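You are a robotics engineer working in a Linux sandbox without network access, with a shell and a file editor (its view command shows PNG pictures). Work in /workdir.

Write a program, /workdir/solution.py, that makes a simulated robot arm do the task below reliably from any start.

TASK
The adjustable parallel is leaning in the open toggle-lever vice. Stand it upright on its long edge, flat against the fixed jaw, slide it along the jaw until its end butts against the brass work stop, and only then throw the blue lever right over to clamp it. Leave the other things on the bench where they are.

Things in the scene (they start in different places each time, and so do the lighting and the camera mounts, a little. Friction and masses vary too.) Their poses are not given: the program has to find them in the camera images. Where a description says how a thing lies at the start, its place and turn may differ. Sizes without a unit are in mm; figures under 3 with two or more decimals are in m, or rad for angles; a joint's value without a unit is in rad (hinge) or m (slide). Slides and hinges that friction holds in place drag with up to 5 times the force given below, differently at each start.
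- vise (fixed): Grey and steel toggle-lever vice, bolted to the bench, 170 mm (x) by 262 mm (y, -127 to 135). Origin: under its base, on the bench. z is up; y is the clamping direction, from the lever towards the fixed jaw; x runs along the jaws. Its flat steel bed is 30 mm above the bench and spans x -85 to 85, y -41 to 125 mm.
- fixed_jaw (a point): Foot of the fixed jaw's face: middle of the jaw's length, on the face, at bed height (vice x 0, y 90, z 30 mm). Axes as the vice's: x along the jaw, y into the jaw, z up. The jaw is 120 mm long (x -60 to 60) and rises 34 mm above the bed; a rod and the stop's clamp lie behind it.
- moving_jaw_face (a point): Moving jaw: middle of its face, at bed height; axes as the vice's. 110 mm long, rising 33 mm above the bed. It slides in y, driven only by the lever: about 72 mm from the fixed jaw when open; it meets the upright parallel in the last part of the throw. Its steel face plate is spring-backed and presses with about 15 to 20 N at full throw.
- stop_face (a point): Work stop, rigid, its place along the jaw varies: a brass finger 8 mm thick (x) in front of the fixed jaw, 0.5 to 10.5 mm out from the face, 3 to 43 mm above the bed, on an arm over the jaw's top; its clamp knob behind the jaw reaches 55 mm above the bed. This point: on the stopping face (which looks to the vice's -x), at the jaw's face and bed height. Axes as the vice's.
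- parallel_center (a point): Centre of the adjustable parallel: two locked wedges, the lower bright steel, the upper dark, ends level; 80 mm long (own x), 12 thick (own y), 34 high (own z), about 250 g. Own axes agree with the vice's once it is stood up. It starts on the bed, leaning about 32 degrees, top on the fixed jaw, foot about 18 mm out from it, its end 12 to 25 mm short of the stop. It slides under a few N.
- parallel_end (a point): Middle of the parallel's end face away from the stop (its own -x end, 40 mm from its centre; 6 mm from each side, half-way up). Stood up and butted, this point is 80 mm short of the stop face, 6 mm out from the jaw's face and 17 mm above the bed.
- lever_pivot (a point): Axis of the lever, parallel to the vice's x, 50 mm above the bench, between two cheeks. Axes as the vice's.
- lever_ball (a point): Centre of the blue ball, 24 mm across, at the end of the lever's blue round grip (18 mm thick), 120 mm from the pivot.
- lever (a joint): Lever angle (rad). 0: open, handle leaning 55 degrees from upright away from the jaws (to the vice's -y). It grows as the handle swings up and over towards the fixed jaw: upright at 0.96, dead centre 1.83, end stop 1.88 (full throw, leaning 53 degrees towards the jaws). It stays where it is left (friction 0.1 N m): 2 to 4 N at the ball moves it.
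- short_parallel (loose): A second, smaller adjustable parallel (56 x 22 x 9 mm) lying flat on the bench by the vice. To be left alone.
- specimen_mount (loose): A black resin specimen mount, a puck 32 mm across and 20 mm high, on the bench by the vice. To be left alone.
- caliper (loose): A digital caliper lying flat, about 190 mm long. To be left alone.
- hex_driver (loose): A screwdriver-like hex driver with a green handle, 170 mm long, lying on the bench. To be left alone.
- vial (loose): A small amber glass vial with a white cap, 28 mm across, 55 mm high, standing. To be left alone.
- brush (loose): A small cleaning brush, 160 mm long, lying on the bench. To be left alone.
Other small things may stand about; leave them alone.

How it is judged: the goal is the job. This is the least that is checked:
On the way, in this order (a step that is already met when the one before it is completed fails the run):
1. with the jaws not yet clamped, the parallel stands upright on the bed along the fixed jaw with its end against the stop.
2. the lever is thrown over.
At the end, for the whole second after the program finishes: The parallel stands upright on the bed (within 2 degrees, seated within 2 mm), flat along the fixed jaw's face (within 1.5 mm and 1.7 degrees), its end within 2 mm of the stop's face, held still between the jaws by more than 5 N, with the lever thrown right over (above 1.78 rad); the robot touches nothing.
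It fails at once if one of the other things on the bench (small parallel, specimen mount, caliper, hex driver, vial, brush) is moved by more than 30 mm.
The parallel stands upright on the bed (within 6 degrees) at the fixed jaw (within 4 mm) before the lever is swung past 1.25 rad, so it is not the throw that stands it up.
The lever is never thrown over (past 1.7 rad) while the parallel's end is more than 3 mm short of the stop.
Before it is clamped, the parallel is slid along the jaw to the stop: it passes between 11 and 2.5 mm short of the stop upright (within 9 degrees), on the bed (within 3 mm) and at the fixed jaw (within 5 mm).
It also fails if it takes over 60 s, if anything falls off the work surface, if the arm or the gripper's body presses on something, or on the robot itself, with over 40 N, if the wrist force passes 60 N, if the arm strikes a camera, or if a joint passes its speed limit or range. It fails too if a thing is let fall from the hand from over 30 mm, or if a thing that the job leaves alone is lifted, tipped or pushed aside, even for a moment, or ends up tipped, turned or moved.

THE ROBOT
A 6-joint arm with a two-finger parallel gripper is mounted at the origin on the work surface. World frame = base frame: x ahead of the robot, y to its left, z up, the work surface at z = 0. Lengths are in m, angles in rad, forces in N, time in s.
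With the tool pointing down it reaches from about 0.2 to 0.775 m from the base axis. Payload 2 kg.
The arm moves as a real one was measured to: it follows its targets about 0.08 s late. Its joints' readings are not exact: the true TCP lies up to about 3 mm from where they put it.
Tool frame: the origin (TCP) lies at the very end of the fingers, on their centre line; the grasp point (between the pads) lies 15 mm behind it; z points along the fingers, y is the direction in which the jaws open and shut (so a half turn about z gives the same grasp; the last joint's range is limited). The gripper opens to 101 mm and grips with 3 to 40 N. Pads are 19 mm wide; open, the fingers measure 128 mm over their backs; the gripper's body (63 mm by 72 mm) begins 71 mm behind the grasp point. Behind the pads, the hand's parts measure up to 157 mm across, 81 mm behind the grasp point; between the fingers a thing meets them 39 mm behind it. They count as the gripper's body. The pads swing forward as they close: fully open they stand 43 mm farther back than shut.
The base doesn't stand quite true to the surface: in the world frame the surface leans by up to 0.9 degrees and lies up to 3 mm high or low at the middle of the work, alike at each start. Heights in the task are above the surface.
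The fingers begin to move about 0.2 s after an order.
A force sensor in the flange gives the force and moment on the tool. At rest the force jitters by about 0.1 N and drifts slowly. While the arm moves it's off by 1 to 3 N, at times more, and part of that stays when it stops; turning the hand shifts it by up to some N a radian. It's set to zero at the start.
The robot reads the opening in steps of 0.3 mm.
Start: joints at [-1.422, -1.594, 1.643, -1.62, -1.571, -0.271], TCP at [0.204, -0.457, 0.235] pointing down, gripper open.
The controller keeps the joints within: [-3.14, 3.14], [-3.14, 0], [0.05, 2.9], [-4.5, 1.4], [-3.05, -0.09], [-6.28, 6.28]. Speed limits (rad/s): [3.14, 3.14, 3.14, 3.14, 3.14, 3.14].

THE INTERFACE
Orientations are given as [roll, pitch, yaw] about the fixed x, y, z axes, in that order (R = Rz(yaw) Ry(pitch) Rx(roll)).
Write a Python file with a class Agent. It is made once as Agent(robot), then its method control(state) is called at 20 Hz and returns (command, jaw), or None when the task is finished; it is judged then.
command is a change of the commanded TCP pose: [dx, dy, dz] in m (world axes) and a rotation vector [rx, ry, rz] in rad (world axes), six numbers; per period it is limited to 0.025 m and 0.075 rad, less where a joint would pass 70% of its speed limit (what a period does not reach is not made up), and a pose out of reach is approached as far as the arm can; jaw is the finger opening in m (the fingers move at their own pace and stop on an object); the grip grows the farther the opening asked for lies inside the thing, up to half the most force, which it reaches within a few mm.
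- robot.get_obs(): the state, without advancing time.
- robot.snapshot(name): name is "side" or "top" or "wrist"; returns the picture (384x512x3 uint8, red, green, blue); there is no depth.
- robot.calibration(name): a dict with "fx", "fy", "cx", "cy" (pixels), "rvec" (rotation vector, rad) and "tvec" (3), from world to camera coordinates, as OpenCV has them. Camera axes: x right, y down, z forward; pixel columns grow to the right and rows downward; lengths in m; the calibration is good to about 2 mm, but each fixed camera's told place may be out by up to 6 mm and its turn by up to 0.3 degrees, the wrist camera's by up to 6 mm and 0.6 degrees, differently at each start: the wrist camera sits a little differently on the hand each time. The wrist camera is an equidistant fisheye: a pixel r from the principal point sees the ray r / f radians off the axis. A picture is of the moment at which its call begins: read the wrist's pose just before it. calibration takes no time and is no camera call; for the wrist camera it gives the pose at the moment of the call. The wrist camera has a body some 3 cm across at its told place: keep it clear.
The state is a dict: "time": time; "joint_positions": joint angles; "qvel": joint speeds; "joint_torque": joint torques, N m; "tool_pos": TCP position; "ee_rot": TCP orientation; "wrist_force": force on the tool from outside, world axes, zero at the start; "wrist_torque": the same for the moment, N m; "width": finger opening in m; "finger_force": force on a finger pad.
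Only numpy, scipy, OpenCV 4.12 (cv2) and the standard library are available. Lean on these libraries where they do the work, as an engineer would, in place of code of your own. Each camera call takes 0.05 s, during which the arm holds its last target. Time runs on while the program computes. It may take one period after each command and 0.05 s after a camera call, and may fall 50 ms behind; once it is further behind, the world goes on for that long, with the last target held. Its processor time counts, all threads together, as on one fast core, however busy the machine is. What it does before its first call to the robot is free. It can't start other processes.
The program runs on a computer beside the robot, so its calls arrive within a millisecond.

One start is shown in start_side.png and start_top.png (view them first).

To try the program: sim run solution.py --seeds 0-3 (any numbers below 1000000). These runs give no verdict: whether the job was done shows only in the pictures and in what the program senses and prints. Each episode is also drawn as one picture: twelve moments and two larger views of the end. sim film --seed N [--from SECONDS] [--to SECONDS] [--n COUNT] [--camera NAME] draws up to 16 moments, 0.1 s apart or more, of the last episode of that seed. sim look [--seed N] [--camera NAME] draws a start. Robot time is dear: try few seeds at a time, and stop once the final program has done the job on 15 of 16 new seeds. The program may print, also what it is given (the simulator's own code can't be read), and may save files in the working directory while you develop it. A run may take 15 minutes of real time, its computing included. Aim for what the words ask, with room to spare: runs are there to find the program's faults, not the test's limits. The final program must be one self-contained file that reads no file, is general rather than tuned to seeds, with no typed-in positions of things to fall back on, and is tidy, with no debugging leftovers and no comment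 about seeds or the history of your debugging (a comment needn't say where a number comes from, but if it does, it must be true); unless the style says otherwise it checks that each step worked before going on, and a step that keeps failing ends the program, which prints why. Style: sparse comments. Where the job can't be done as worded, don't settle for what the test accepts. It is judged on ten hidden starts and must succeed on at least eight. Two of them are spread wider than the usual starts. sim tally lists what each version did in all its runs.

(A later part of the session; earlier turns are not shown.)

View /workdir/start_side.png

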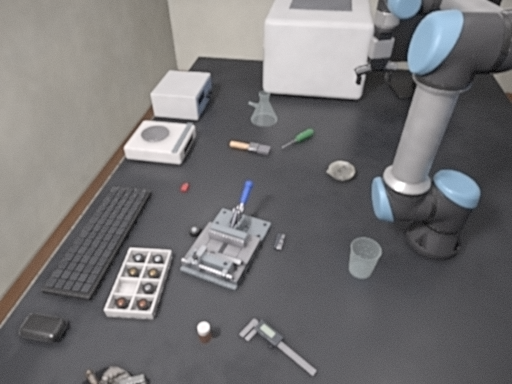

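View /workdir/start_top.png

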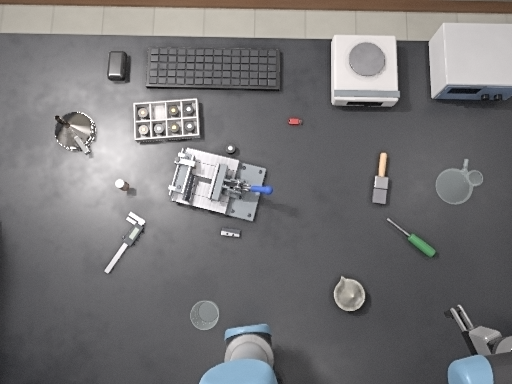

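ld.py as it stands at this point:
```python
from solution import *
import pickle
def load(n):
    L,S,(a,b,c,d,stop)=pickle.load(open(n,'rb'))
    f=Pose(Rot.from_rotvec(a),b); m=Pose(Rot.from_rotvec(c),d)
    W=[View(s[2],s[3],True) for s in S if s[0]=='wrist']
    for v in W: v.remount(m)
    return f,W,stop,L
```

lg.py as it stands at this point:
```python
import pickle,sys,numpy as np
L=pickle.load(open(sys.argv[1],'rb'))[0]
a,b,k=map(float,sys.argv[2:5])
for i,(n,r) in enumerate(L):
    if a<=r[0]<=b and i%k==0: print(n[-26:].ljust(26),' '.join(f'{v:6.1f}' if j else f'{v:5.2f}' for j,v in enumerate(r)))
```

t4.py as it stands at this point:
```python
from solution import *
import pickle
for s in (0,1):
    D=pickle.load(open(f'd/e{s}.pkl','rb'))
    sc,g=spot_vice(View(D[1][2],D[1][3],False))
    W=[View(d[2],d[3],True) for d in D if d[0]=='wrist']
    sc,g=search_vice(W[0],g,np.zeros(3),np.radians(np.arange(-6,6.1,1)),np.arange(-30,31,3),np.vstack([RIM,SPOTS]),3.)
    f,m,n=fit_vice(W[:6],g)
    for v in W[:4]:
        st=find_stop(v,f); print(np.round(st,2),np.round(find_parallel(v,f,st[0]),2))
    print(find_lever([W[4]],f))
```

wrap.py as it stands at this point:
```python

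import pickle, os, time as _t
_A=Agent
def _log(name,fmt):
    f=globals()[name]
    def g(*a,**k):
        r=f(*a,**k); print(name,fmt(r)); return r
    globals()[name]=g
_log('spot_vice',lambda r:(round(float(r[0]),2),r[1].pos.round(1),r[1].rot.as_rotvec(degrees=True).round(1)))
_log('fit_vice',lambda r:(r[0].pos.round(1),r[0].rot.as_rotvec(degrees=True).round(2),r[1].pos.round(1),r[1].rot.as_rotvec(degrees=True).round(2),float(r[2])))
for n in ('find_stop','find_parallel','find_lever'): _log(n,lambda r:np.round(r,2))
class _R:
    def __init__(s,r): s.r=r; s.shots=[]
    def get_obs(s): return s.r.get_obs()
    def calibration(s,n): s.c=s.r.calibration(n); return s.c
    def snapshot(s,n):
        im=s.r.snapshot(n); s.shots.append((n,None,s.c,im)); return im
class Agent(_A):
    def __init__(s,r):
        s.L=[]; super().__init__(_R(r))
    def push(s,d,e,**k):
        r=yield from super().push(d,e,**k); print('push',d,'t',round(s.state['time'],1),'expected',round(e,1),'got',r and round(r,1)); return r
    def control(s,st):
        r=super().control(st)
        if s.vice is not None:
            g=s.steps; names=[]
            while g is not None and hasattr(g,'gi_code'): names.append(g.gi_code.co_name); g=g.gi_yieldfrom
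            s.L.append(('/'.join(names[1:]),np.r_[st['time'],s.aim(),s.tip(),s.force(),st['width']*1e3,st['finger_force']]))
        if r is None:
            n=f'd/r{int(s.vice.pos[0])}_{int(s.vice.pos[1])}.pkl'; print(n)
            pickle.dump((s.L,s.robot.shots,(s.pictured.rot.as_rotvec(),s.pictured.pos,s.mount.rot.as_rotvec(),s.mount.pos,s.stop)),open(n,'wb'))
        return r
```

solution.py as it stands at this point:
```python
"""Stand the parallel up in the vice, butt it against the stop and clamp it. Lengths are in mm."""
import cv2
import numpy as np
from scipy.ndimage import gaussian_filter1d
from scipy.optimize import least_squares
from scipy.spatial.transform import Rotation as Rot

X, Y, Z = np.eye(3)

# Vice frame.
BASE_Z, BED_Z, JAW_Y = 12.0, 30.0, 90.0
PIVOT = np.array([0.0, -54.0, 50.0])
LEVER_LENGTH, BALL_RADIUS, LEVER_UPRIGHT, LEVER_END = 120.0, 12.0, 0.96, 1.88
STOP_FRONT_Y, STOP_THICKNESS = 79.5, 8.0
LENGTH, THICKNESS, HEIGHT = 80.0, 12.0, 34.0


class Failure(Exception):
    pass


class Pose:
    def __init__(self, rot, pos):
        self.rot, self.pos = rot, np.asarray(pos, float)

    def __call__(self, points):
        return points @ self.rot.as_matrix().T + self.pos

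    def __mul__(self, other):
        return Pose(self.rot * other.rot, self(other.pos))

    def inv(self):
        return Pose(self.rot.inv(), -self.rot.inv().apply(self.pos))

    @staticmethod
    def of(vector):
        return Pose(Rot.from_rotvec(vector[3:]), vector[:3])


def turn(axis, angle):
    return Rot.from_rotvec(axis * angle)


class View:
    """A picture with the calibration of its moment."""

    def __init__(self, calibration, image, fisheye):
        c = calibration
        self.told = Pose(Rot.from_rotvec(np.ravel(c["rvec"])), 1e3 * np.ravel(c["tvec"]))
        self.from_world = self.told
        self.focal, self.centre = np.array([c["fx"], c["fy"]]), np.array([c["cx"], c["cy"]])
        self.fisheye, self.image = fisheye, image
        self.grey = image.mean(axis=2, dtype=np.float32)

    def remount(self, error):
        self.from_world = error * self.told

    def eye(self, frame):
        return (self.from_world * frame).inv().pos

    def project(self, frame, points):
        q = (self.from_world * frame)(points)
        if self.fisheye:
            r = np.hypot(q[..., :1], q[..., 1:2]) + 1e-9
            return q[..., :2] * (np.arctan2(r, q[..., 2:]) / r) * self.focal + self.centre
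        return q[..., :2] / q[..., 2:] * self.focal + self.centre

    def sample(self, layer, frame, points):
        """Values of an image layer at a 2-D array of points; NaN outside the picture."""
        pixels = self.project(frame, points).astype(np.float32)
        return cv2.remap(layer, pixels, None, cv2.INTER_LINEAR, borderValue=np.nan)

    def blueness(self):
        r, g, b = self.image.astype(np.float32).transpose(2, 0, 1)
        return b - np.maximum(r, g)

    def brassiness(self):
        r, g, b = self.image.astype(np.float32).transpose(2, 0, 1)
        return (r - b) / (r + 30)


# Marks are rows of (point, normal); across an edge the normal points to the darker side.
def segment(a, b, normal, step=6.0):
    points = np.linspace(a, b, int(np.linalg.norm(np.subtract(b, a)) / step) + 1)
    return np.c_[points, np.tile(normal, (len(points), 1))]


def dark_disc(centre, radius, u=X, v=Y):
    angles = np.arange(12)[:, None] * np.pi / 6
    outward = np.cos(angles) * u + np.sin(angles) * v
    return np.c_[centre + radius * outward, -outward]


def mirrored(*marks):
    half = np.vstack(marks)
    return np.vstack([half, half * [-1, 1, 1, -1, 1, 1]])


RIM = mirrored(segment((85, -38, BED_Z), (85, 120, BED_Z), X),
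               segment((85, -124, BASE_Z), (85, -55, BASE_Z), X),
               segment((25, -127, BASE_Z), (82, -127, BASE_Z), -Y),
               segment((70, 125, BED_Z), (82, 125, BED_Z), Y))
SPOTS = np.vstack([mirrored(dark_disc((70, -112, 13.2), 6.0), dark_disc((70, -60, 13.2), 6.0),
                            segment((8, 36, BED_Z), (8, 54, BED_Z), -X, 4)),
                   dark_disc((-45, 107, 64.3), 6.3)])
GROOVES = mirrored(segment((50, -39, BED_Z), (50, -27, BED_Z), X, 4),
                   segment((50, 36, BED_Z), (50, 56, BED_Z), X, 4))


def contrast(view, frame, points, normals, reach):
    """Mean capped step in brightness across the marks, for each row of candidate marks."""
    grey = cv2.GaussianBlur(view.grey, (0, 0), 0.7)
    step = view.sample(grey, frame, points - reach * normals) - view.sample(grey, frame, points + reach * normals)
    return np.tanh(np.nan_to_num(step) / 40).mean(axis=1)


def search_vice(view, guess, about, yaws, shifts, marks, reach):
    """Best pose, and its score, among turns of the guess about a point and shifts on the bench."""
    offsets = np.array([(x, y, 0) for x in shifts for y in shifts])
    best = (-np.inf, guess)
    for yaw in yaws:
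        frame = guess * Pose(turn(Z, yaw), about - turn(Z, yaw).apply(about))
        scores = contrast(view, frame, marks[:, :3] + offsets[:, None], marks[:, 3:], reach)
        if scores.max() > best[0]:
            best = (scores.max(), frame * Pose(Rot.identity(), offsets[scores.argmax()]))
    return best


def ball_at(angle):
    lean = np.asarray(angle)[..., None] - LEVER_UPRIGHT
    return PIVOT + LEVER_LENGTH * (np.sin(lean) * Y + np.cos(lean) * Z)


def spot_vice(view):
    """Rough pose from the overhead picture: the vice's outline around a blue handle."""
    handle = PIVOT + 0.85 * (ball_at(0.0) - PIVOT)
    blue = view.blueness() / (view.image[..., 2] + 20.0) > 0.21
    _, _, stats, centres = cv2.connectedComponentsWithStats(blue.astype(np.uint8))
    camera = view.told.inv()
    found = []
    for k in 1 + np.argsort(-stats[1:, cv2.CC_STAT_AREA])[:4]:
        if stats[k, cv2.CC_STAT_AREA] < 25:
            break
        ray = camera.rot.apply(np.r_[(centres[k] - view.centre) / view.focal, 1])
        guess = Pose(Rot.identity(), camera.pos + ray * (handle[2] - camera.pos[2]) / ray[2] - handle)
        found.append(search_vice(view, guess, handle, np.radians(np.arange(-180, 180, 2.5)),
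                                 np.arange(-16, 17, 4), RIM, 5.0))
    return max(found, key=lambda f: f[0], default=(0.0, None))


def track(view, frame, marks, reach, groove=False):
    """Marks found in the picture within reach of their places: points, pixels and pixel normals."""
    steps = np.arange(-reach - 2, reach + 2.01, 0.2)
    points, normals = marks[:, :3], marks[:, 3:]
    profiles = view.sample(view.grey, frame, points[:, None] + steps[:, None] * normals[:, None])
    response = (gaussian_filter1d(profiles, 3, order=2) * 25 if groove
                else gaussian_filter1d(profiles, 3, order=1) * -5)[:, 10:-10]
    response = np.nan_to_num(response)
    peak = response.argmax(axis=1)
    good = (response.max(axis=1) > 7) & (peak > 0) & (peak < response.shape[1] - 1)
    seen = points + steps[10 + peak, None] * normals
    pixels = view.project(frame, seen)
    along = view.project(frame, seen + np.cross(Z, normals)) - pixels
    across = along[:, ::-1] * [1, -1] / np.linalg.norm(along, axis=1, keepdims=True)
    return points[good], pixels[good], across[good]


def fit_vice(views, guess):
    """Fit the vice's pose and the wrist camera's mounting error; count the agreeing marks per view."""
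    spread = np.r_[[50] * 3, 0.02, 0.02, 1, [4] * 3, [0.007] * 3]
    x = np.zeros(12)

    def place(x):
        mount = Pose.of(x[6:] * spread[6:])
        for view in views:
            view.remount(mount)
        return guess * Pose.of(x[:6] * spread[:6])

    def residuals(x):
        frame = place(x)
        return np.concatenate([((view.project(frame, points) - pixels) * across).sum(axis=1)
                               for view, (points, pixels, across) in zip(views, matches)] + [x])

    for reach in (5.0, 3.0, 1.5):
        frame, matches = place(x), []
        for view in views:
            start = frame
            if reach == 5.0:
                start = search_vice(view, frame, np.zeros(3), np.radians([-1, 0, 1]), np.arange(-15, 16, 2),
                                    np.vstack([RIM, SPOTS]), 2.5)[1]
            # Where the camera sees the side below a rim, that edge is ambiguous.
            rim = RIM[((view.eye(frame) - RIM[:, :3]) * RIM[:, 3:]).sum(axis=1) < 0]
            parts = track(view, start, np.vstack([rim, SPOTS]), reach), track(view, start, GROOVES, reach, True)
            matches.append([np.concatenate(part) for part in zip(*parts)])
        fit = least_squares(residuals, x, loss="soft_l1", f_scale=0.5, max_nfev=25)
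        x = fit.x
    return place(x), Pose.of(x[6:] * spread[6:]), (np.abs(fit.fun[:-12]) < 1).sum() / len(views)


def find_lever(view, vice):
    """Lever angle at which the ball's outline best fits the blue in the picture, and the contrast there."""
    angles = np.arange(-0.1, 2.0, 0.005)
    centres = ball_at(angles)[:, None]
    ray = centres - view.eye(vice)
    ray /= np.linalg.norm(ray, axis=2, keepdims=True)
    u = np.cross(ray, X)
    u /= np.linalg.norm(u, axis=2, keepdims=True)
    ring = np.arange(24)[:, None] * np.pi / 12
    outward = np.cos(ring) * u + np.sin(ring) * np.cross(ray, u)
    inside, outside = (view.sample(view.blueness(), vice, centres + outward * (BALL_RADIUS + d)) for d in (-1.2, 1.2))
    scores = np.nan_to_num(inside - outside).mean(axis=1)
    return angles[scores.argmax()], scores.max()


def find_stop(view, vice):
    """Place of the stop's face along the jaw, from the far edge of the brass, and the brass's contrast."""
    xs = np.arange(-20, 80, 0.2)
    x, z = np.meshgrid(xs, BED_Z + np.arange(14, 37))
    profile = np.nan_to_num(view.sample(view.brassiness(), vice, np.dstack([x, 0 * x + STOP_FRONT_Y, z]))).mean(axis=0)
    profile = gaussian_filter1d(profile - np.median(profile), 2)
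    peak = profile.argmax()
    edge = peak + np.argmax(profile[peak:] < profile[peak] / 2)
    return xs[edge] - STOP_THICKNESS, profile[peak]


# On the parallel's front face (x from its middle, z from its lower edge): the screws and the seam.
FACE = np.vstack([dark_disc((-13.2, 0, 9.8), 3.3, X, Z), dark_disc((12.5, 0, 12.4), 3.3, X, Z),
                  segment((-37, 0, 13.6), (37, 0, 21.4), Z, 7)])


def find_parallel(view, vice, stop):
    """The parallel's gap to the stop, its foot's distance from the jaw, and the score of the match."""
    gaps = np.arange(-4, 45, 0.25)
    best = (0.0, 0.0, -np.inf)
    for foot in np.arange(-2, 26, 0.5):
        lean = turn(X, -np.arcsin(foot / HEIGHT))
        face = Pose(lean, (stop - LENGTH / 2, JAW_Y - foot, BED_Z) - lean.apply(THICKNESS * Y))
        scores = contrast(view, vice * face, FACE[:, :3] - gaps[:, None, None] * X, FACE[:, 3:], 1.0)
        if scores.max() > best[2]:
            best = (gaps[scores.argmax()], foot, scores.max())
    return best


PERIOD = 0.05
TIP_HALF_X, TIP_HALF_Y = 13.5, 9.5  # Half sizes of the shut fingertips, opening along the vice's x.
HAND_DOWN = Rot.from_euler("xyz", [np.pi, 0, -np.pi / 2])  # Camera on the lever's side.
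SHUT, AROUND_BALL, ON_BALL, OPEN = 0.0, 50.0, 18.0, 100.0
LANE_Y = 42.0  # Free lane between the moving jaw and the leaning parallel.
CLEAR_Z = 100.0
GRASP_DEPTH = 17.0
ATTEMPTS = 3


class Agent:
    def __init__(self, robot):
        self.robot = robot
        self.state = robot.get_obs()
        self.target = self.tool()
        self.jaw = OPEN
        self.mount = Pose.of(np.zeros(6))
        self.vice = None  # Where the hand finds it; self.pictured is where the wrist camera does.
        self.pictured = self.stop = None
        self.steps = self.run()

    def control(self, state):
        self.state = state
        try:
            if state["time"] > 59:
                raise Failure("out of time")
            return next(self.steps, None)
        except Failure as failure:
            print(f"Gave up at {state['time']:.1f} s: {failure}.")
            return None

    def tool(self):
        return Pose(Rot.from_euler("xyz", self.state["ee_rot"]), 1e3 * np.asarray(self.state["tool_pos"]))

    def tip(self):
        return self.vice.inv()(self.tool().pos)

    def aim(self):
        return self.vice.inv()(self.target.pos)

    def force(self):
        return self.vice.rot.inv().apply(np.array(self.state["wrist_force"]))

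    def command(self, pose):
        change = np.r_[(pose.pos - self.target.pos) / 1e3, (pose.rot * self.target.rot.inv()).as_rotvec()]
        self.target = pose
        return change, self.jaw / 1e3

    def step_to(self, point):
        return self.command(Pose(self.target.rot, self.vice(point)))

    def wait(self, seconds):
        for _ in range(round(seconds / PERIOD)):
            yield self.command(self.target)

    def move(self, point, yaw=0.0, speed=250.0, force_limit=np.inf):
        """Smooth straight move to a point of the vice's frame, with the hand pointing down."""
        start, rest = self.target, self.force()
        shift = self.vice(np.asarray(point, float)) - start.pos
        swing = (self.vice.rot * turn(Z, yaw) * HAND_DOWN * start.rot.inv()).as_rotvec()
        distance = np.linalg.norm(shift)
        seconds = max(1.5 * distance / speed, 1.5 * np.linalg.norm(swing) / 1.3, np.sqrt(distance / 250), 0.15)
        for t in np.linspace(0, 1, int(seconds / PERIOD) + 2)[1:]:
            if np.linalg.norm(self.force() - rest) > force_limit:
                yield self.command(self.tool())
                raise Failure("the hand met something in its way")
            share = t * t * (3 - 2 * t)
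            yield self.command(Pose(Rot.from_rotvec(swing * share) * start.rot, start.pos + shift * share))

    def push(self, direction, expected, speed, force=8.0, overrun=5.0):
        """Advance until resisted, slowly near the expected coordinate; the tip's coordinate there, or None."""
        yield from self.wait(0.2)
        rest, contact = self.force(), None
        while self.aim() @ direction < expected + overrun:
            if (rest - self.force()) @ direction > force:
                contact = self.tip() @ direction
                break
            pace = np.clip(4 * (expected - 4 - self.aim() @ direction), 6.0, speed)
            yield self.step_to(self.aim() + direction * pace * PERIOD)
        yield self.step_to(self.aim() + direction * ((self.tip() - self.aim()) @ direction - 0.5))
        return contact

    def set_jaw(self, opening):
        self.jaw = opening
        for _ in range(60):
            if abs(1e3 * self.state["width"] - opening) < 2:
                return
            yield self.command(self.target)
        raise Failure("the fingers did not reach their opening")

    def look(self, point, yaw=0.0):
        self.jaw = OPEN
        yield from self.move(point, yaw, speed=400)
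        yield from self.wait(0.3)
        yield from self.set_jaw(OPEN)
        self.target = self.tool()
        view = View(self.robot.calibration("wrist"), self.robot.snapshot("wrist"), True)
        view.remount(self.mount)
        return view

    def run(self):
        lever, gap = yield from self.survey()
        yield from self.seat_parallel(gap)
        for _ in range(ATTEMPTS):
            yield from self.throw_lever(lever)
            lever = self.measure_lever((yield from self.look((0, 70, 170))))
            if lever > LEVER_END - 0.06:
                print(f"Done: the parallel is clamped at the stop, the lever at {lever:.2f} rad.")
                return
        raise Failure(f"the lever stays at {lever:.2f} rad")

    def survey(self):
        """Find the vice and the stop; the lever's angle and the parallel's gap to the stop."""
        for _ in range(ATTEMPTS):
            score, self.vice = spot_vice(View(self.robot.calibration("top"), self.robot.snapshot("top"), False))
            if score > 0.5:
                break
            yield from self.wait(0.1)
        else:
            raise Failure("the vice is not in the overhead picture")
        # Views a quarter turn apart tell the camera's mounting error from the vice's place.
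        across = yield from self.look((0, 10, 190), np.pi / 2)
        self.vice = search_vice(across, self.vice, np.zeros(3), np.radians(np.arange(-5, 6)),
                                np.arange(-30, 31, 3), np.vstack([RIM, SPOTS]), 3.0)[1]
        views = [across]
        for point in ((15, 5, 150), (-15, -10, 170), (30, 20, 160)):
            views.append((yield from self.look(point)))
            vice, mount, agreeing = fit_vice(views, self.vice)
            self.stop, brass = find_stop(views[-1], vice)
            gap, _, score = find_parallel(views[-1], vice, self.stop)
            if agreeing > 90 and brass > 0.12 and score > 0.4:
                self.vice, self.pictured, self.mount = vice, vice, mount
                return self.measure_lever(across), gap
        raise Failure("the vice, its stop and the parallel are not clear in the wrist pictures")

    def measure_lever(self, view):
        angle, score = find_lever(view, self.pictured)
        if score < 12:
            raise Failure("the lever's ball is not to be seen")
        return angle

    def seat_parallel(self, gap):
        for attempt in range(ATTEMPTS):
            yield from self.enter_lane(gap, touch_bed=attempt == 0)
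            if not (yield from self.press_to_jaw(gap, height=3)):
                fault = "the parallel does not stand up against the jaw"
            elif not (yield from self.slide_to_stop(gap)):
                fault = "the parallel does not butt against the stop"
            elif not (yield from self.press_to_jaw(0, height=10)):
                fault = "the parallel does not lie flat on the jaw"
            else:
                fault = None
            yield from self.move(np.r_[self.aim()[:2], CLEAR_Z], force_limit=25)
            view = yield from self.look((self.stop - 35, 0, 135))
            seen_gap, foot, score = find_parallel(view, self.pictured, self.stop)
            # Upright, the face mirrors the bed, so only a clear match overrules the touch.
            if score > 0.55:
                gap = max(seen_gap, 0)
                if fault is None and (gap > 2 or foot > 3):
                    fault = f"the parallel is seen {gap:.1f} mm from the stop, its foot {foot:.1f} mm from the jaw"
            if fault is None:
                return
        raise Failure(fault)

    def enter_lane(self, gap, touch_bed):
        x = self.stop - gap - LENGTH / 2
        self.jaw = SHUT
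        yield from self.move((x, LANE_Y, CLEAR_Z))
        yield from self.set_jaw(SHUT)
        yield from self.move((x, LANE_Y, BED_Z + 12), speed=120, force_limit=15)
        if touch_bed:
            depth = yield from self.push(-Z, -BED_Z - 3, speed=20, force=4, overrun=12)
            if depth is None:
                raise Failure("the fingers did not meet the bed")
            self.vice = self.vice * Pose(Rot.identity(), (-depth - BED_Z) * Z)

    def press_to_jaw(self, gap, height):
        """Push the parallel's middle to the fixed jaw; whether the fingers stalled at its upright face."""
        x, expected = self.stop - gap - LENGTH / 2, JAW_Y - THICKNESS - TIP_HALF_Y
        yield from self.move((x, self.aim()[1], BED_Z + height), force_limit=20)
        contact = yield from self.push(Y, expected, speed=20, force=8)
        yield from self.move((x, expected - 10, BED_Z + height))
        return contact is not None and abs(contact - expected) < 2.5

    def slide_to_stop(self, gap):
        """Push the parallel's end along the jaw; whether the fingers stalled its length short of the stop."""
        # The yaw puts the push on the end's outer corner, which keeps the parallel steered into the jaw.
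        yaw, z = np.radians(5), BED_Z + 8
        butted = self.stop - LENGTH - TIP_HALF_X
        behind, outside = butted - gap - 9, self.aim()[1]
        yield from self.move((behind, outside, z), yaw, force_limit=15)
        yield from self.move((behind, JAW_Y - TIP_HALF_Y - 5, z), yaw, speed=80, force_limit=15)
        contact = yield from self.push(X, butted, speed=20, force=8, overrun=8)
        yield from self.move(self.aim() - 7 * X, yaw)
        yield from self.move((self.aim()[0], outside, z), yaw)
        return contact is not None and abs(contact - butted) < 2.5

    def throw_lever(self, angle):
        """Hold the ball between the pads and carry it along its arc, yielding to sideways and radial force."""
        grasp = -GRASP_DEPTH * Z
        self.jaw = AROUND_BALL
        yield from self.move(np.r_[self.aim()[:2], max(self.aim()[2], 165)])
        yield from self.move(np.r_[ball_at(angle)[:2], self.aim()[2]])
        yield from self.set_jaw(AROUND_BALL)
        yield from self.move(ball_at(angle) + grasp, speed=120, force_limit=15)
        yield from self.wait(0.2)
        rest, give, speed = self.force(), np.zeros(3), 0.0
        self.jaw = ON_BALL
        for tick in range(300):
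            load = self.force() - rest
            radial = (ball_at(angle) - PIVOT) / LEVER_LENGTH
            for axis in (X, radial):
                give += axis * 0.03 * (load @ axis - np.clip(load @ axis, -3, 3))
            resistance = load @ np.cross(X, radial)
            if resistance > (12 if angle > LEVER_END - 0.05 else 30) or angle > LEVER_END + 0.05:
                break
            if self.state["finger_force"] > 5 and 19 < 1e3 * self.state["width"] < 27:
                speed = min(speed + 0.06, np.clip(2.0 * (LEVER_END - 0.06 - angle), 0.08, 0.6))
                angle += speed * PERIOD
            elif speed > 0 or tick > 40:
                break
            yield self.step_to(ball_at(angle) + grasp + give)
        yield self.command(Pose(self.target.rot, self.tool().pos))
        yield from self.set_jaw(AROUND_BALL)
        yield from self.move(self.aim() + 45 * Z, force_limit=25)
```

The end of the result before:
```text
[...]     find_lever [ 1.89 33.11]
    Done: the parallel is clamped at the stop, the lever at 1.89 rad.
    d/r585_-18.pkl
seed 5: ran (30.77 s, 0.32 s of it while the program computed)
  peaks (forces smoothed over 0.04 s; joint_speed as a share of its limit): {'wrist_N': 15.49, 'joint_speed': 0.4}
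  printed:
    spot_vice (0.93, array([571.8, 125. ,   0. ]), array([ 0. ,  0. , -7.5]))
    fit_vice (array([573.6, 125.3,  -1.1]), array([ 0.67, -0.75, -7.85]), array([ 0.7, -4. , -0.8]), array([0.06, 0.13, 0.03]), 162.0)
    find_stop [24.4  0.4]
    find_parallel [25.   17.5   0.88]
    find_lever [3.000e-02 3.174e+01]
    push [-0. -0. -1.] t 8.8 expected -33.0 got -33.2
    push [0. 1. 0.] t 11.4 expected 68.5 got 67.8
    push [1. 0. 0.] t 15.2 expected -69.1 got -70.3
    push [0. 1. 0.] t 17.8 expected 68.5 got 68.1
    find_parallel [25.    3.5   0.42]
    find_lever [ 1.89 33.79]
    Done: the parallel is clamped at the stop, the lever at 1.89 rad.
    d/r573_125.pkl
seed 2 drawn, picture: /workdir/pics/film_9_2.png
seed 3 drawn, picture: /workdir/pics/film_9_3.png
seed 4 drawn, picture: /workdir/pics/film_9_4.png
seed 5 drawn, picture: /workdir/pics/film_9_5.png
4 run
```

```bash
cd /workdir; cat > chk.py <<'E'
from ld import *
import sys
rows=[]
for n in sys.argv[1:]:
    f,W,stop,L=load(n); I=[]
    x,h=np.meshgrid(stop+np.arange(-110,20,.3),np.arange(48,-6,-.3))
    for v,P in ((W[-2],np.array([0,78,30])+x[...,None]*X+h[...,None]*Z),(W[-1],np.array([0,60,64])+x[...,None]*X+h[...,None]*Y)):
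        im=cv2.remap(v.image[...,::-1],v.project(f,P).astype(np.float32),None,cv2.INTER_CUBIC)
        im=cv2.convertScaleAbs(im,alpha=1.25)
        for xx in (-80,0):
            for hh in ((0,34) if not I else (18,30)): cv2.circle(im,(round((xx+110)/.3),round((48-hh)/.3)),2,(0,0,255),-1)
        cv2.putText(im,n[2:-4],(2,12),0,.45,(0,160,0))
        I.append(im)
    rows.append(np.hstack(I))
if len(rows)%2: rows.append(rows[0]*0)
cv2.imwrite('z.png',np.vstack([np.hstack(rows[i:i+2]) for i in range(0,len(rows),2)]))
E
python3 chk.py d/r574_66.pkl d/r573_23.pkl d/r585_-18.pkl d/r573_125.pkl d/r649_94.pkl; python3 lg.py d/r573_125.pkl 8.4 18.5 3
```

View /workdir/z.png

```text
allel/enter_lane/push/push  8.42  -40.6   42.0   34.4  -40.6   42.0   35.2    1.7    0.3    0.3   -0.0    0.0
allel/enter_lane/push/push  8.57  -40.6   42.0   33.5  -40.6   42.0   34.3    2.0    0.2    0.4   -0.0    0.0
allel/enter_lane/push/push  8.72  -40.6   42.0   32.6  -40.6   42.0   33.4    2.1   -0.0    0.7   -0.0    0.0
parallel/press_to_jaw/move  8.87  -40.6   42.0   32.4  -40.6   42.0   30.3    1.7   -0.2    0.2    0.0    0.0
ress_to_jaw/push/push/wait  9.02  -40.6   42.0   33.0  -40.6   42.0   32.6    1.1   -0.0    0.2   -0.0    0.0
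lel/press_to_jaw/push/push  9.17  -40.6   43.0   33.0  -40.6   42.0   33.0    1.4    0.5    0.4   -0.0    0.0
lel/press_to_jaw/push/push  9.32  -40.6   46.0   33.0  -40.6   43.5   33.0    1.4   -0.2    0.5   -0.0    0.0
lel/press_to_jaw/push/push  9.47  -40.6   49.0   33.0  -40.6   46.5   33.0    1.4   -0.0   -0.3   -0.0    0.0
lel/press_to_jaw/push/push  9.62  -40.6   52.0   33.0  -40.6   49.5   33.0    1.6   -0.5    0.7   -0.0    0.0
lel/press_to_jaw/push/push  9.77  -40.6   55.0   33.0  -40.6   52.3   32.9    1.9   -2.5   -1.3   -0.0    0.9
lel/press_to_jaw/push/push  9.92  -40.6   58.0   33.0  -40.7   55.3   32.9    1.6   -1.1   -0.3   -0.0    0.4
lel/press_to_jaw/push/push 10.07  -40.6   60.9   33.0  -40.6   58.4   33.0    1.8   -1.1    0.0   -0.0    0.3
lel/press_to_jaw/push/push 10.22  -40.6   62.7   33.0  -40.6   61.1   33.0    1.9   -0.8   -0.2   -0.0    0.2
lel/press_to_jaw/push/push 10.37  -40.6   63.6   33.0  -40.6   62.8   33.0    1.8   -0.9   -0.1   -0.0    0.3
lel/press_to_jaw/push/push 10.52  -40.6   64.5   33.0  -40.6   63.7   33.0    1.2   -0.3   -0.3   -0.0    0.3
lel/press_to_jaw/push/push 10.67  -40.6   65.4   33.0  -40.6   64.6   33.0    1.5   -0.7   -0.3   -0.0    0.3
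lel/press_to_jaw/push/push 10.82  -40.6   66.3   33.0  -40.6   65.5   33.0    1.5   -0.7    0.1   -0.0    0.3
lel/press_to_jaw/push/push 10.97  -40.6   67.2   33.0  -40.6   66.4   33.0    1.7   -0.8    0.1   -0.0    0.3
lel/press_to_jaw/push/push 11.12  -40.6   68.1   33.0  -40.6   67.3   33.0    1.9   -1.0    0.2   -0.0    0.3
lel/press_to_jaw/push/push 11.27  -40.6   69.0   33.0  -40.6   67.8   33.0    0.9   -5.8    1.8    0.0    2.7
parallel/press_to_jaw/move 11.42  -40.6   62.9   33.0  -40.5   67.4   33.0    1.9    0.5   -0.1    0.0    0.0
arallel/slide_to_stop/move 11.57  -42.1   58.5   33.1  -40.6   61.5   33.0    1.8    0.1   -0.3   -0.0    0.0
arallel/slide_to_stop/move 11.72  -59.4   58.5   34.5  -44.5   58.5   33.3    2.4   -0.7    0.4   -0.0    0.0
arallel/slide_to_stop/move 11.87  -84.3   58.5   36.5  -63.6   58.4   34.8    2.3   -1.1    0.5   -0.0    0.0
arallel/slide_to_stop/move 12.02 -101.6   58.5   37.9  -87.8   58.5   36.8    1.3   -0.5    0.5   -0.0    0.0
arallel/slide_to_stop/move 12.17 -103.1   61.9   38.0 -101.9   58.7   38.0    0.8   -0.3    0.2   -0.0    0.0
arallel/slide_to_stop/move 12.32 -103.1   72.1   38.0 -103.1   63.7   38.1    0.5   -0.3   -0.0   -0.0    0.0
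ide_to_stop/push/push/wait 12.47 -103.1   75.5   38.0 -103.1   73.1   38.0    1.8    0.9   -0.2   -0.0    0.0
ide_to_stop/push/push/wait 12.62 -103.1   75.5   38.0 -103.1   75.5   38.0    1.2   -0.6    0.4   -0.0    0.0
el/slide_to_stop/push/push 12.77 -100.1   75.5   38.0 -102.5   75.5   38.0    0.6   -0.5    0.7   -0.0    0.0
el/slide_to_stop/push/push 12.92  -97.1   75.5   38.0  -99.6   75.5   38.0    1.0   -0.3    0.0   -0.0    0.0
el/slide_to_stop/push/push 13.07  -94.1   75.5   38.0  -96.6   75.5   38.0    1.0   -0.2   -0.0   -0.0    0.0
el/slide_to_stop/push/push 13.22  -91.1   75.5   38.0  -93.7   75.5   38.0    0.5   -0.5   -0.4   -0.0    0.2
el/slide_to_stop/push/push 13.37  -88.1   75.5   38.0  -90.7   75.5   38.0    0.8   -0.0   -0.4   -0.0    0.2
el/slide_to_stop/push/push 13.52  -85.1   75.5   38.0  -87.7   75.5   38.0    0.2   -0.1   -0.1   -0.0    0.2
el/slide_to_stop/push/push 13.67  -82.1   75.5   38.0  -84.7   75.5   38.0    0.4   -0.4   -0.2   -0.0    0.2
el/slide_to_stop/push/push 13.82  -79.1   75.5   38.0  -81.7   75.5   38.0    0.6    0.0   -0.2   -0.0    0.2
el/slide_to_stop/push/push 13.97  -76.3   75.5   38.0  -78.7   75.5   38.0    0.4   -0.1    0.8   -0.0    0.2
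el/slide_to_stop/push/push 14.12  -74.7   75.5   38.0  -76.1   75.5   38.0    0.3    0.2    0.4   -0.0    0.2
el/slide_to_stop/push/push 14.27  -73.8   75.5   38.0  -74.7   75.5   38.0    0.6   -0.1    0.0   -0.0    0.3
el/slide_to_stop/push/push 14.42  -72.9   75.5   38.0  -73.7   75.5   38.0    0.6   -0.2   -0.0   -0.0    0.3
el/slide_to_stop/push/push 14.57  -72.0   75.5   38.0  -72.8   75.5   38.0    0.2    0.1   -0.1   -0.0    0.3
el/slide_to_stop/push/push 14.72  -71.1   75.5   38.0  -71.9   75.5   38.0    0.3   -0.3    0.1   -0.0    0.3
el/slide_to_stop/push/push 14.87  -70.2   75.5   38.0  -71.0   75.5   38.0   -0.4   -0.2    0.8   -0.0    0.5
el/slide_to_stop/push/push 15.02  -69.3   75.5   38.0  -70.6   75.5   37.8   -4.9   -0.3    2.8   -0.0    2.8
arallel/slide_to_stop/move 15.17  -71.9   75.5   38.0  -70.3   75.6   37.7   -8.2   -0.9    4.9   -0.0    5.1
arallel/slide_to_stop/move 15.32  -77.8   75.5   38.0  -73.3   75.5   38.0    1.7   -0.2   -0.5   -0.0    0.0
arallel/slide_to_stop/move 15.47  -77.8   67.0   38.0  -77.6   74.6   38.0    0.7    1.2   -0.1   -0.0    0.0
arallel/slide_to_stop/move 15.62  -77.8   58.5   38.0  -77.8   65.1   38.0    0.9    0.7   -0.7   -0.0    0.0
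parallel/press_to_jaw/move 15.77  -64.4   58.5   38.4  -76.5   58.7   38.0   -0.1   -0.1   -0.1   -0.0    0.0
parallel/press_to_jaw/move 15.92  -37.5   58.5   39.3  -59.9   58.6   38.7   -0.7   -0.3   -0.1   -0.0    0.0
parallel/press_to_jaw/move 16.07  -17.3   58.5   39.9  -33.5   58.5   39.5    1.3   -0.3    0.0   -0.0    0.0
ress_to_jaw/push/push/wait 16.22  -15.6   58.5   40.0  -17.0   58.4   40.0    2.5   -0.1    0.0   -0.0    0.0
lel/press_to_jaw/push/push 16.37  -15.6   59.5   40.0  -15.6   58.5   39.9    1.4   -0.1   -0.2   -0.0    0.0
lel/press_to_jaw/push/push 16.52  -15.6   61.9   40.0  -15.6   60.0   40.0    1.8   -0.6    0.2   -0.0    0.0
lel/press_to_jaw/push/push 16.67  -15.6   63.2   40.0  -15.6   62.2   40.0    1.2    0.2    0.1   -0.0    0.0
lel/press_to_jaw/push/push 16.82  -15.6   64.1   40.0  -15.6   63.3   40.0    0.9   -0.7    0.6   -0.0    0.0
lel/press_to_jaw/push/push 16.97  -15.6   65.0   40.0  -15.6   64.2   40.0    1.5   -0.4    0.6   -0.0    0.0
lel/press_to_jaw/push/push 17.12  -15.6   65.9   40.0  -15.6   65.1   40.0    1.1   -0.8    0.3   -0.0    0.0
lel/press_to_jaw/push/push 17.27  -15.6   66.8   40.0  -15.6   66.0   40.0    1.8   -0.1    0.1   -0.0    0.0
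lel/press_to_jaw/push/push 17.42  -15.6   67.7   40.0  -15.6   66.9   40.0    1.0   -0.4    0.0   -0.0    0.0
lel/press_to_jaw/push/push 17.57  -15.6   68.6   40.0  -15.6   67.8   40.0    1.2   -1.2   -0.3    0.0    0.3
lel/press_to_jaw/push/push 17.72  -15.6   69.5   40.0  -15.6   68.0   40.0   -0.2   -7.4    2.5    0.0    3.5
parallel/press_to_jaw/move 17.87  -15.6   63.0   40.0  -15.6   67.7   40.0    1.3   -0.3   -1.0    0.0    0.0
seat_parallel/move         18.02  -15.6   58.5   41.7  -15.6   61.6   40.0    2.0   -0.2    0.4   -0.0    0.0
seat_parallel/move         18.17  -15.6   58.5   61.1  -15.9   58.4   44.3    1.1   -0.2   -1.1   -0.0    0.0
seat_parallel/move         18.32  -15.6   58.5   87.0  -15.7   58.4   65.4    0.3    0.1   -0.4   -0.0    0.0
seat_parallel/move         18.47  -15.6   58.5  100.0  -15.4   58.6   90.1    2.5    0.1    0.3   -0.0    0.0
```

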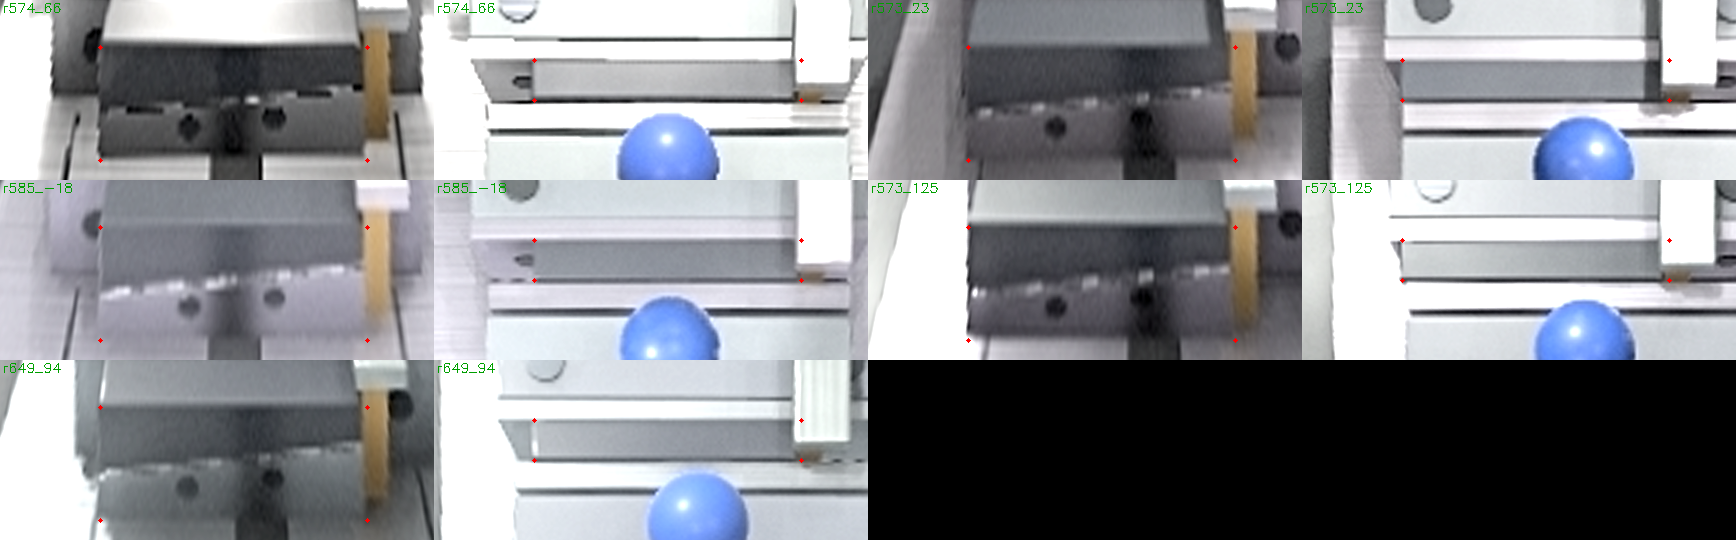

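```bash
cd /workdir; python3 - <<'E'
s=open('solution.py').read()
def rep(a,b):
    global s
    assert a in s,a
    s=s.replace(a,b)
rep("def find_parallel(view, vice, stop):","def find_parallel(view, vice, stop, widest_gap=45):")
rep("np.arange(-4, 45, 0.25)","np.arange(-4, widest_gap, 0.25)")
a=s.index("            seen_gap, foot, score ="); b=s.index("            if fault is None:\n                return")
s=s[:a]+'''            left, foot, score = find_parallel(view, self.pictured, self.stop, widest_gap=12)
            # Upright, the face mirrors the bed, so only a clear match overrules the touch.
            if fault is None and score > 0.55 and (left > 2 or foot > 3):
                fault = f"the parallel is seen {left:.1f} mm from the stop, its foot {foot:.1f} mm from the jaw"
'''+s[b:]
rep("profile[peak:] < profile[peak] / 2","profile[peak:] < 0.65 * profile[peak]")
rep("BED_Z + 12), speed=120","BED_Z + 16), speed=120")
rep("self.push(-Z, -BED_Z - 3, speed=20, force=4, overrun=12)","self.push(-Z, -BED_Z - 5, speed=20, force=4, overrun=16)")
rep("""        yield from self.move(np.r_[self.aim()[:2], max(self.aim()[2], 165)])
        yield from self.move(np.r_[ball_at(angle)[:2], self.aim()[2]])
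""","""        hover = ball_at(angle) + 45 * Z
        yield from self.move(np.r_[self.aim()[:2], hover[2]])
        yield from self.move(hover)
""")
open('solution.py','w').write(s)
E
python3 t4.py 2>&1 | head -4; cat solution.py wrap.py > dev.py; sim run dev.py --seeds 100-107 | grep -v drawn
```

```text
[44.8   0.39] [17.75 18.    0.88]
[44.    0.39] [16.75 17.5   0.91]
[43.2   0.41] [16.25 18.5   0.91]
[45.    0.39] [18.   17.    0.88]
seed 100: ran (31.2 s, 0.25 s of it while the program computed)
  peaks (forces smoothed over 0.04 s; joint_speed as a share of its limit): {'wrist_N': 20.02, 'joint_speed': 0.4}
  printed:
    spot_vice (0.95, array([490.7, 129.7,   0. ]), array([  0.,   0., -15.]))
    fit_vice (array([491.2, 135.6,   0.7]), array([  0.72,  -0.61, -16.19]), array([-0.8,  2.9,  0.7]), array([0.01, 0.12, 0.06]), 172.0)
    find_stop [49.   0.4]
    find_parallel [15.5  18.    0.83]
    find_lever [ 0.03 24.67]
    push [-0. -0. -1.] t 9.4 expected -35.0 got -30.3
    push [0. 1. 0.] t 12.1 expected 68.5 got 68.0
    push [1. 0. 0.] t 15.6 expected -44.5 got -44.7
    push [0. 1. 0.] t 18.1 expected 68.5 got 68.1
    find_parallel [-0.5   0.    0.49]
    find_lever [ 1.89 27.57]
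    Done: the parallel is clamped at the stop, the lever at 1.89 rad.
    d/r491_135.pkl
seed 101: ran (30.9 s, 0.1 s of it while the program computed)
  peaks (forces smoothed over 0.04 s; joint_speed as a share of its limit): {'wrist_N': 17.69, 'joint_speed': 0.41}
  printed:
    spot_vice (0.95, array([586.4, -97.9,   0. ]), array([0. , 0. , 2.5]))
    fit_vice (array([ 585.9, -102.2,    2.3]), array([ 0.74, -0.87,  3.28]), array([0.1, 1.9, 0.6]), array([-0.,  0.,  0.]), 168.0)
    find_stop [29.8   0.39]
    find_parallel [11.5  18.5   0.96]
    find_lever [1.000e-02 3.124e+01]
    push [-0. -0. -1.] t 9.1 expected -35.0 got -28.6
    push [0. 1. 0.] t 11.7 expected 68.5 got 68.2
    push [1. 0. 0.] t 15.2 expected -63.7 got -62.4
    push [0. 1. 0.] t 17.9 expected 68.5 got 68.2
    find_parallel [-0.75 -1.    0.78]
    find_lever [ 1.89 46.18]
    Done: the parallel is clamped at the stop, the lever at 1.89 rad.
    d/r585_-102.pkl
seed 102: ran (29.23 s, 0.28 s of it while the program computed)
  peaks (forces smoothed over 0.04 s; joint_speed as a share of its limit): {'wrist_N': 15.86, 'joint_speed': 0.41}
  printed:
    spot_vice (0.94, array([468.3, -76.7,   0. ]), array([ 0. ,  0. , -7.5]))
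    fit_vice (array([461.9, -80.9,  -7. ]), array([ 0.43, -0.66, -6.92]), array([-1.2, -2.1, -0.6]), array([0.03, 0.15, 0.07]), 173.0)
    find_stop [40.8   0.39]
    find_parallel [11.5  18.5   0.92]
    find_lever [1.000e-02 3.117e+01]
    push [-0. -0. -1.] t 7.7 expected -35.0 got -36.3
    push [0. 1. 0.] t 10.3 expected 68.5 got 68.0
    push [1. 0. 0.] t 13.8 expected -52.7 got -51.9
    push [0. 1. 0.] t 16.4 expected 68.5 got 68.1
    find_parallel [-0.75 -1.    0.62]
    find_lever [ 1.88 40.69]
    Done: the parallel is clamped at the stop, the lever at 1.88 rad.
    d/r461_-80.pkl
seed 103: ran (31.27 s, 0.33 s of it while the program computed)
  peaks (forces smoothed over 0.04 s; joint_speed as a share of its limit): {'wrist_N': 17.72, 'joint_speed': 0.4}
  printed:
    spot_vice (0.94, array([551.6, 107.4,   0. ]), array([ 0. ,  0. , 12.5]))
    fit_vice (array([554. ,  93.5,   0.6]), array([ 0.67, -0.58, 12.04]), array([1.4, 2. , 0.6]), array([-0.08,  0.22,  0.05]), 171.0)
    find_stop [45.8   0.37]
    find_parallel [15.5  18.5   0.84]
    find_lever [2.000e-02 2.041e+01]
    push [-0. -0. -1.] t 9.5 expected -35.0 got -30.9
    push [0. 1. 0.] t 12.1 expected 68.5 got 68.2
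    push [1. 0. 0.] t 15.7 expected -47.7 got -47.5
    push [0. 1. 0.] t 18.4 expected 68.5 got 68.3
    find_parallel [ 0.   -0.5   0.46]
    find_lever [ 1.89 26.88]
    Done: the parallel is clamped at the stop, the lever at 1.89 rad.
    d/r553_93.pkl
seed 104: ran (31.06 s, 0.31 s of it while the program computed)
  peaks (forces smoothed over 0.04 s; joint_speed as a share of its limit): {'wrist_N': 15.59, 'joint_speed': 0.4}
  printed:
    spot_vice (0.95, array([556.1,  -8.6,   0. ]), array([  0. ,   0. , -12.5]))
    fit_vice (array([563.6, -10.2,   1.9]), array([  0.48,  -0.72, -12.97]), array([-2.2,  2.1,  0.6]), array([0.11, 0.18, 0.09]), 173.5)
    find_stop [32.4   0.36]
    find_parallel [16.25 18.5   0.87]
    find_lever [2.000e-02 2.702e+01]
    push [-0. -0. -1.] t 9.4 expected -35.0 got -29.4
    push [0. 1. 0.] t 12.0 expected 68.5 got 67.9
    push [1. 0. 0.] t 15.6 expected -61.1 got -60.8
    push [0. 1. 0.] t 18.2 expected 68.5 got 67.9
    find_parallel [-0.25 -1.5   0.63]
    find_lever [ 1.88 42.36]
    Done: the parallel is clamped at the stop, the lever at 1.88 rad.
    d/r563_-10.pkl
seed 105: ran (31.24 s, 0.29 s of it while the program computed)
  peaks (forces smoothed over 0.04 s; joint_speed as a share of its limit): {'wrist_N': 16.41, 'joint_speed': 0.4}
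  printed:
    spot_vice (0.95, array([595.7,   4.7,   0. ]), array([0., 0., 0.]))
    fit_vice (array([587.5,  -2.5,   1.8]), array([ 0.5, -0.9,  0.5]), array([ 4.6, -1.6, -0.6]), array([ 0.1 , -0.04, -0.05]), 170.5)
    find_stop [33.6   0.39]
    find_parallel [17.25 18.5   0.87]
    find_lever [-1.000e-02  3.585e+01]
    push [-0. -0. -1.] t 9.4 expected -35.0 got -29.9
    push [0. 1. 0.] t 12.0 expected 68.5 got 68.1
    push [1. 0. 0.] t 15.7 expected -59.9 got -59.4
    push [0. 1. 0.] t 18.4 expected 68.5 got 68.1
    find_parallel [ 0.   -0.5   0.44]
    find_lever [ 1.89 30.04]
    Done: the parallel is clamped at the stop, the lever at 1.89 rad.
    d/r587_-2.pkl
seed 106: stopped at 7.10 s: the program stopped with an error, or used up its computing time (7.1 s, 0.4 s of it while the program computed)
  peaks (forces smoothed over 0.04 s; joint_speed as a share of its limit): {'wrist_N': 0.97, 'joint_speed': 0.4}
  printed:
    Traceback (most recent call last):
      File "/workdir/dev.py", line 498, in control
        pickle.dump((s.L,s.robot.shots,(s.pictured.rot.as_rotvec(),s.pictured.pos,s.mount.rot.as_rotvec(),s.mount.pos,s.stop)),open(n,'wb'))
                                        ^^^^^^^^^^^^^^
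    AttributeError: 'NoneType' object has no attribute 'rot'
    spot_vice (0.95, array([642.1,  16.6,   0. ]), array([0., 0., 0.]))
    fit_vice (array([642. ,  16.6,   3.5]), array([ 0.51, -0.91, -1.62]), array([ 0.1, -1.2, -0.5]), array([ 0.05, -0.14, -0.05]), 170.0)
    find_stop [48.4   0.19]
    find_parallel [20.   16.5   0.35]
    fit_vice (array([642. ,  16.5,   3.4]), array([ 0.52, -0.81, -1.34]), array([ 0.6, -1.1, -0.4]), array([ 0.08, -0.26,  0.19]), 176.33333333333334)
    find_stop [48.2   0.21]
    find_parallel [19.5  16.    0.37]
    fit_vice (array([642. ,  16.5,   3.5]), array([ 0.5 , -0.84, -1.31]), array([ 0.6, -1.1, -0.4]), array([ 0.07, -0.28,  0.22]), 173.0)
    find_stop [48.4   0.09]
    find_parallel [20.   17.    0.46]
    Gave up at 7.0 s: the vice, its stop and the parallel are not clear in the wrist pictures.
    d/r642_16.pkl
seed 107: ran (31.16 s, 0.41 s of it while the program computed)
  peaks (forces smoothed over 0.04 s; joint_speed as a share of its limit): {'wrist_N': 18.2, 'joint_speed': 0.41}
  printed:
    spot_vice (0.96, array([520.9,  -3.3,   0. ]), array([0. , 0. , 7.5]))
    fit_vice (array([523.3,   2.2,  -2.3]), array([ 0.6 , -0.73,  8.2 ]), array([ 1. , -0.3, -0.1]), array([ 0.21, -0.19, -0.08]), 172.0)
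    find_stop [35.2  0.4]
    find_parallel [22.   18.    0.94]
    find_lever [2.000e-02 2.937e+01]
    push [-0. -0. -1.] t 8.8 expected -35.0 got -32.7
    push [0. 1. 0.] t 11.5 expected 68.5 got 68.2
    push [1. 0. 0.] t 15.5 expected -58.3 got -57.0
    push [0. 1. 0.] t 18.2 expected 68.5 got 68.1
    find_parallel [-0.75 -0.5   0.68]
    find_lever [ 1.89 30.43]
    Done: the parallel is clamped at the stop, the lever at 1.89 rad.
    d/r523_2.pkl
8 run
```

```bash
cd /workdir; sed -i 's/^        if r is None:/        if r is None:\n            s.pictured=s.pictured or s.vice/' wrap.py; sim film --seed 106 --from 4 --to 7 --n 4 --camera wrist
```

```text
picture: /workdir/pics/part_0_106.png
```

View /workdir/pics/part_0_106.png

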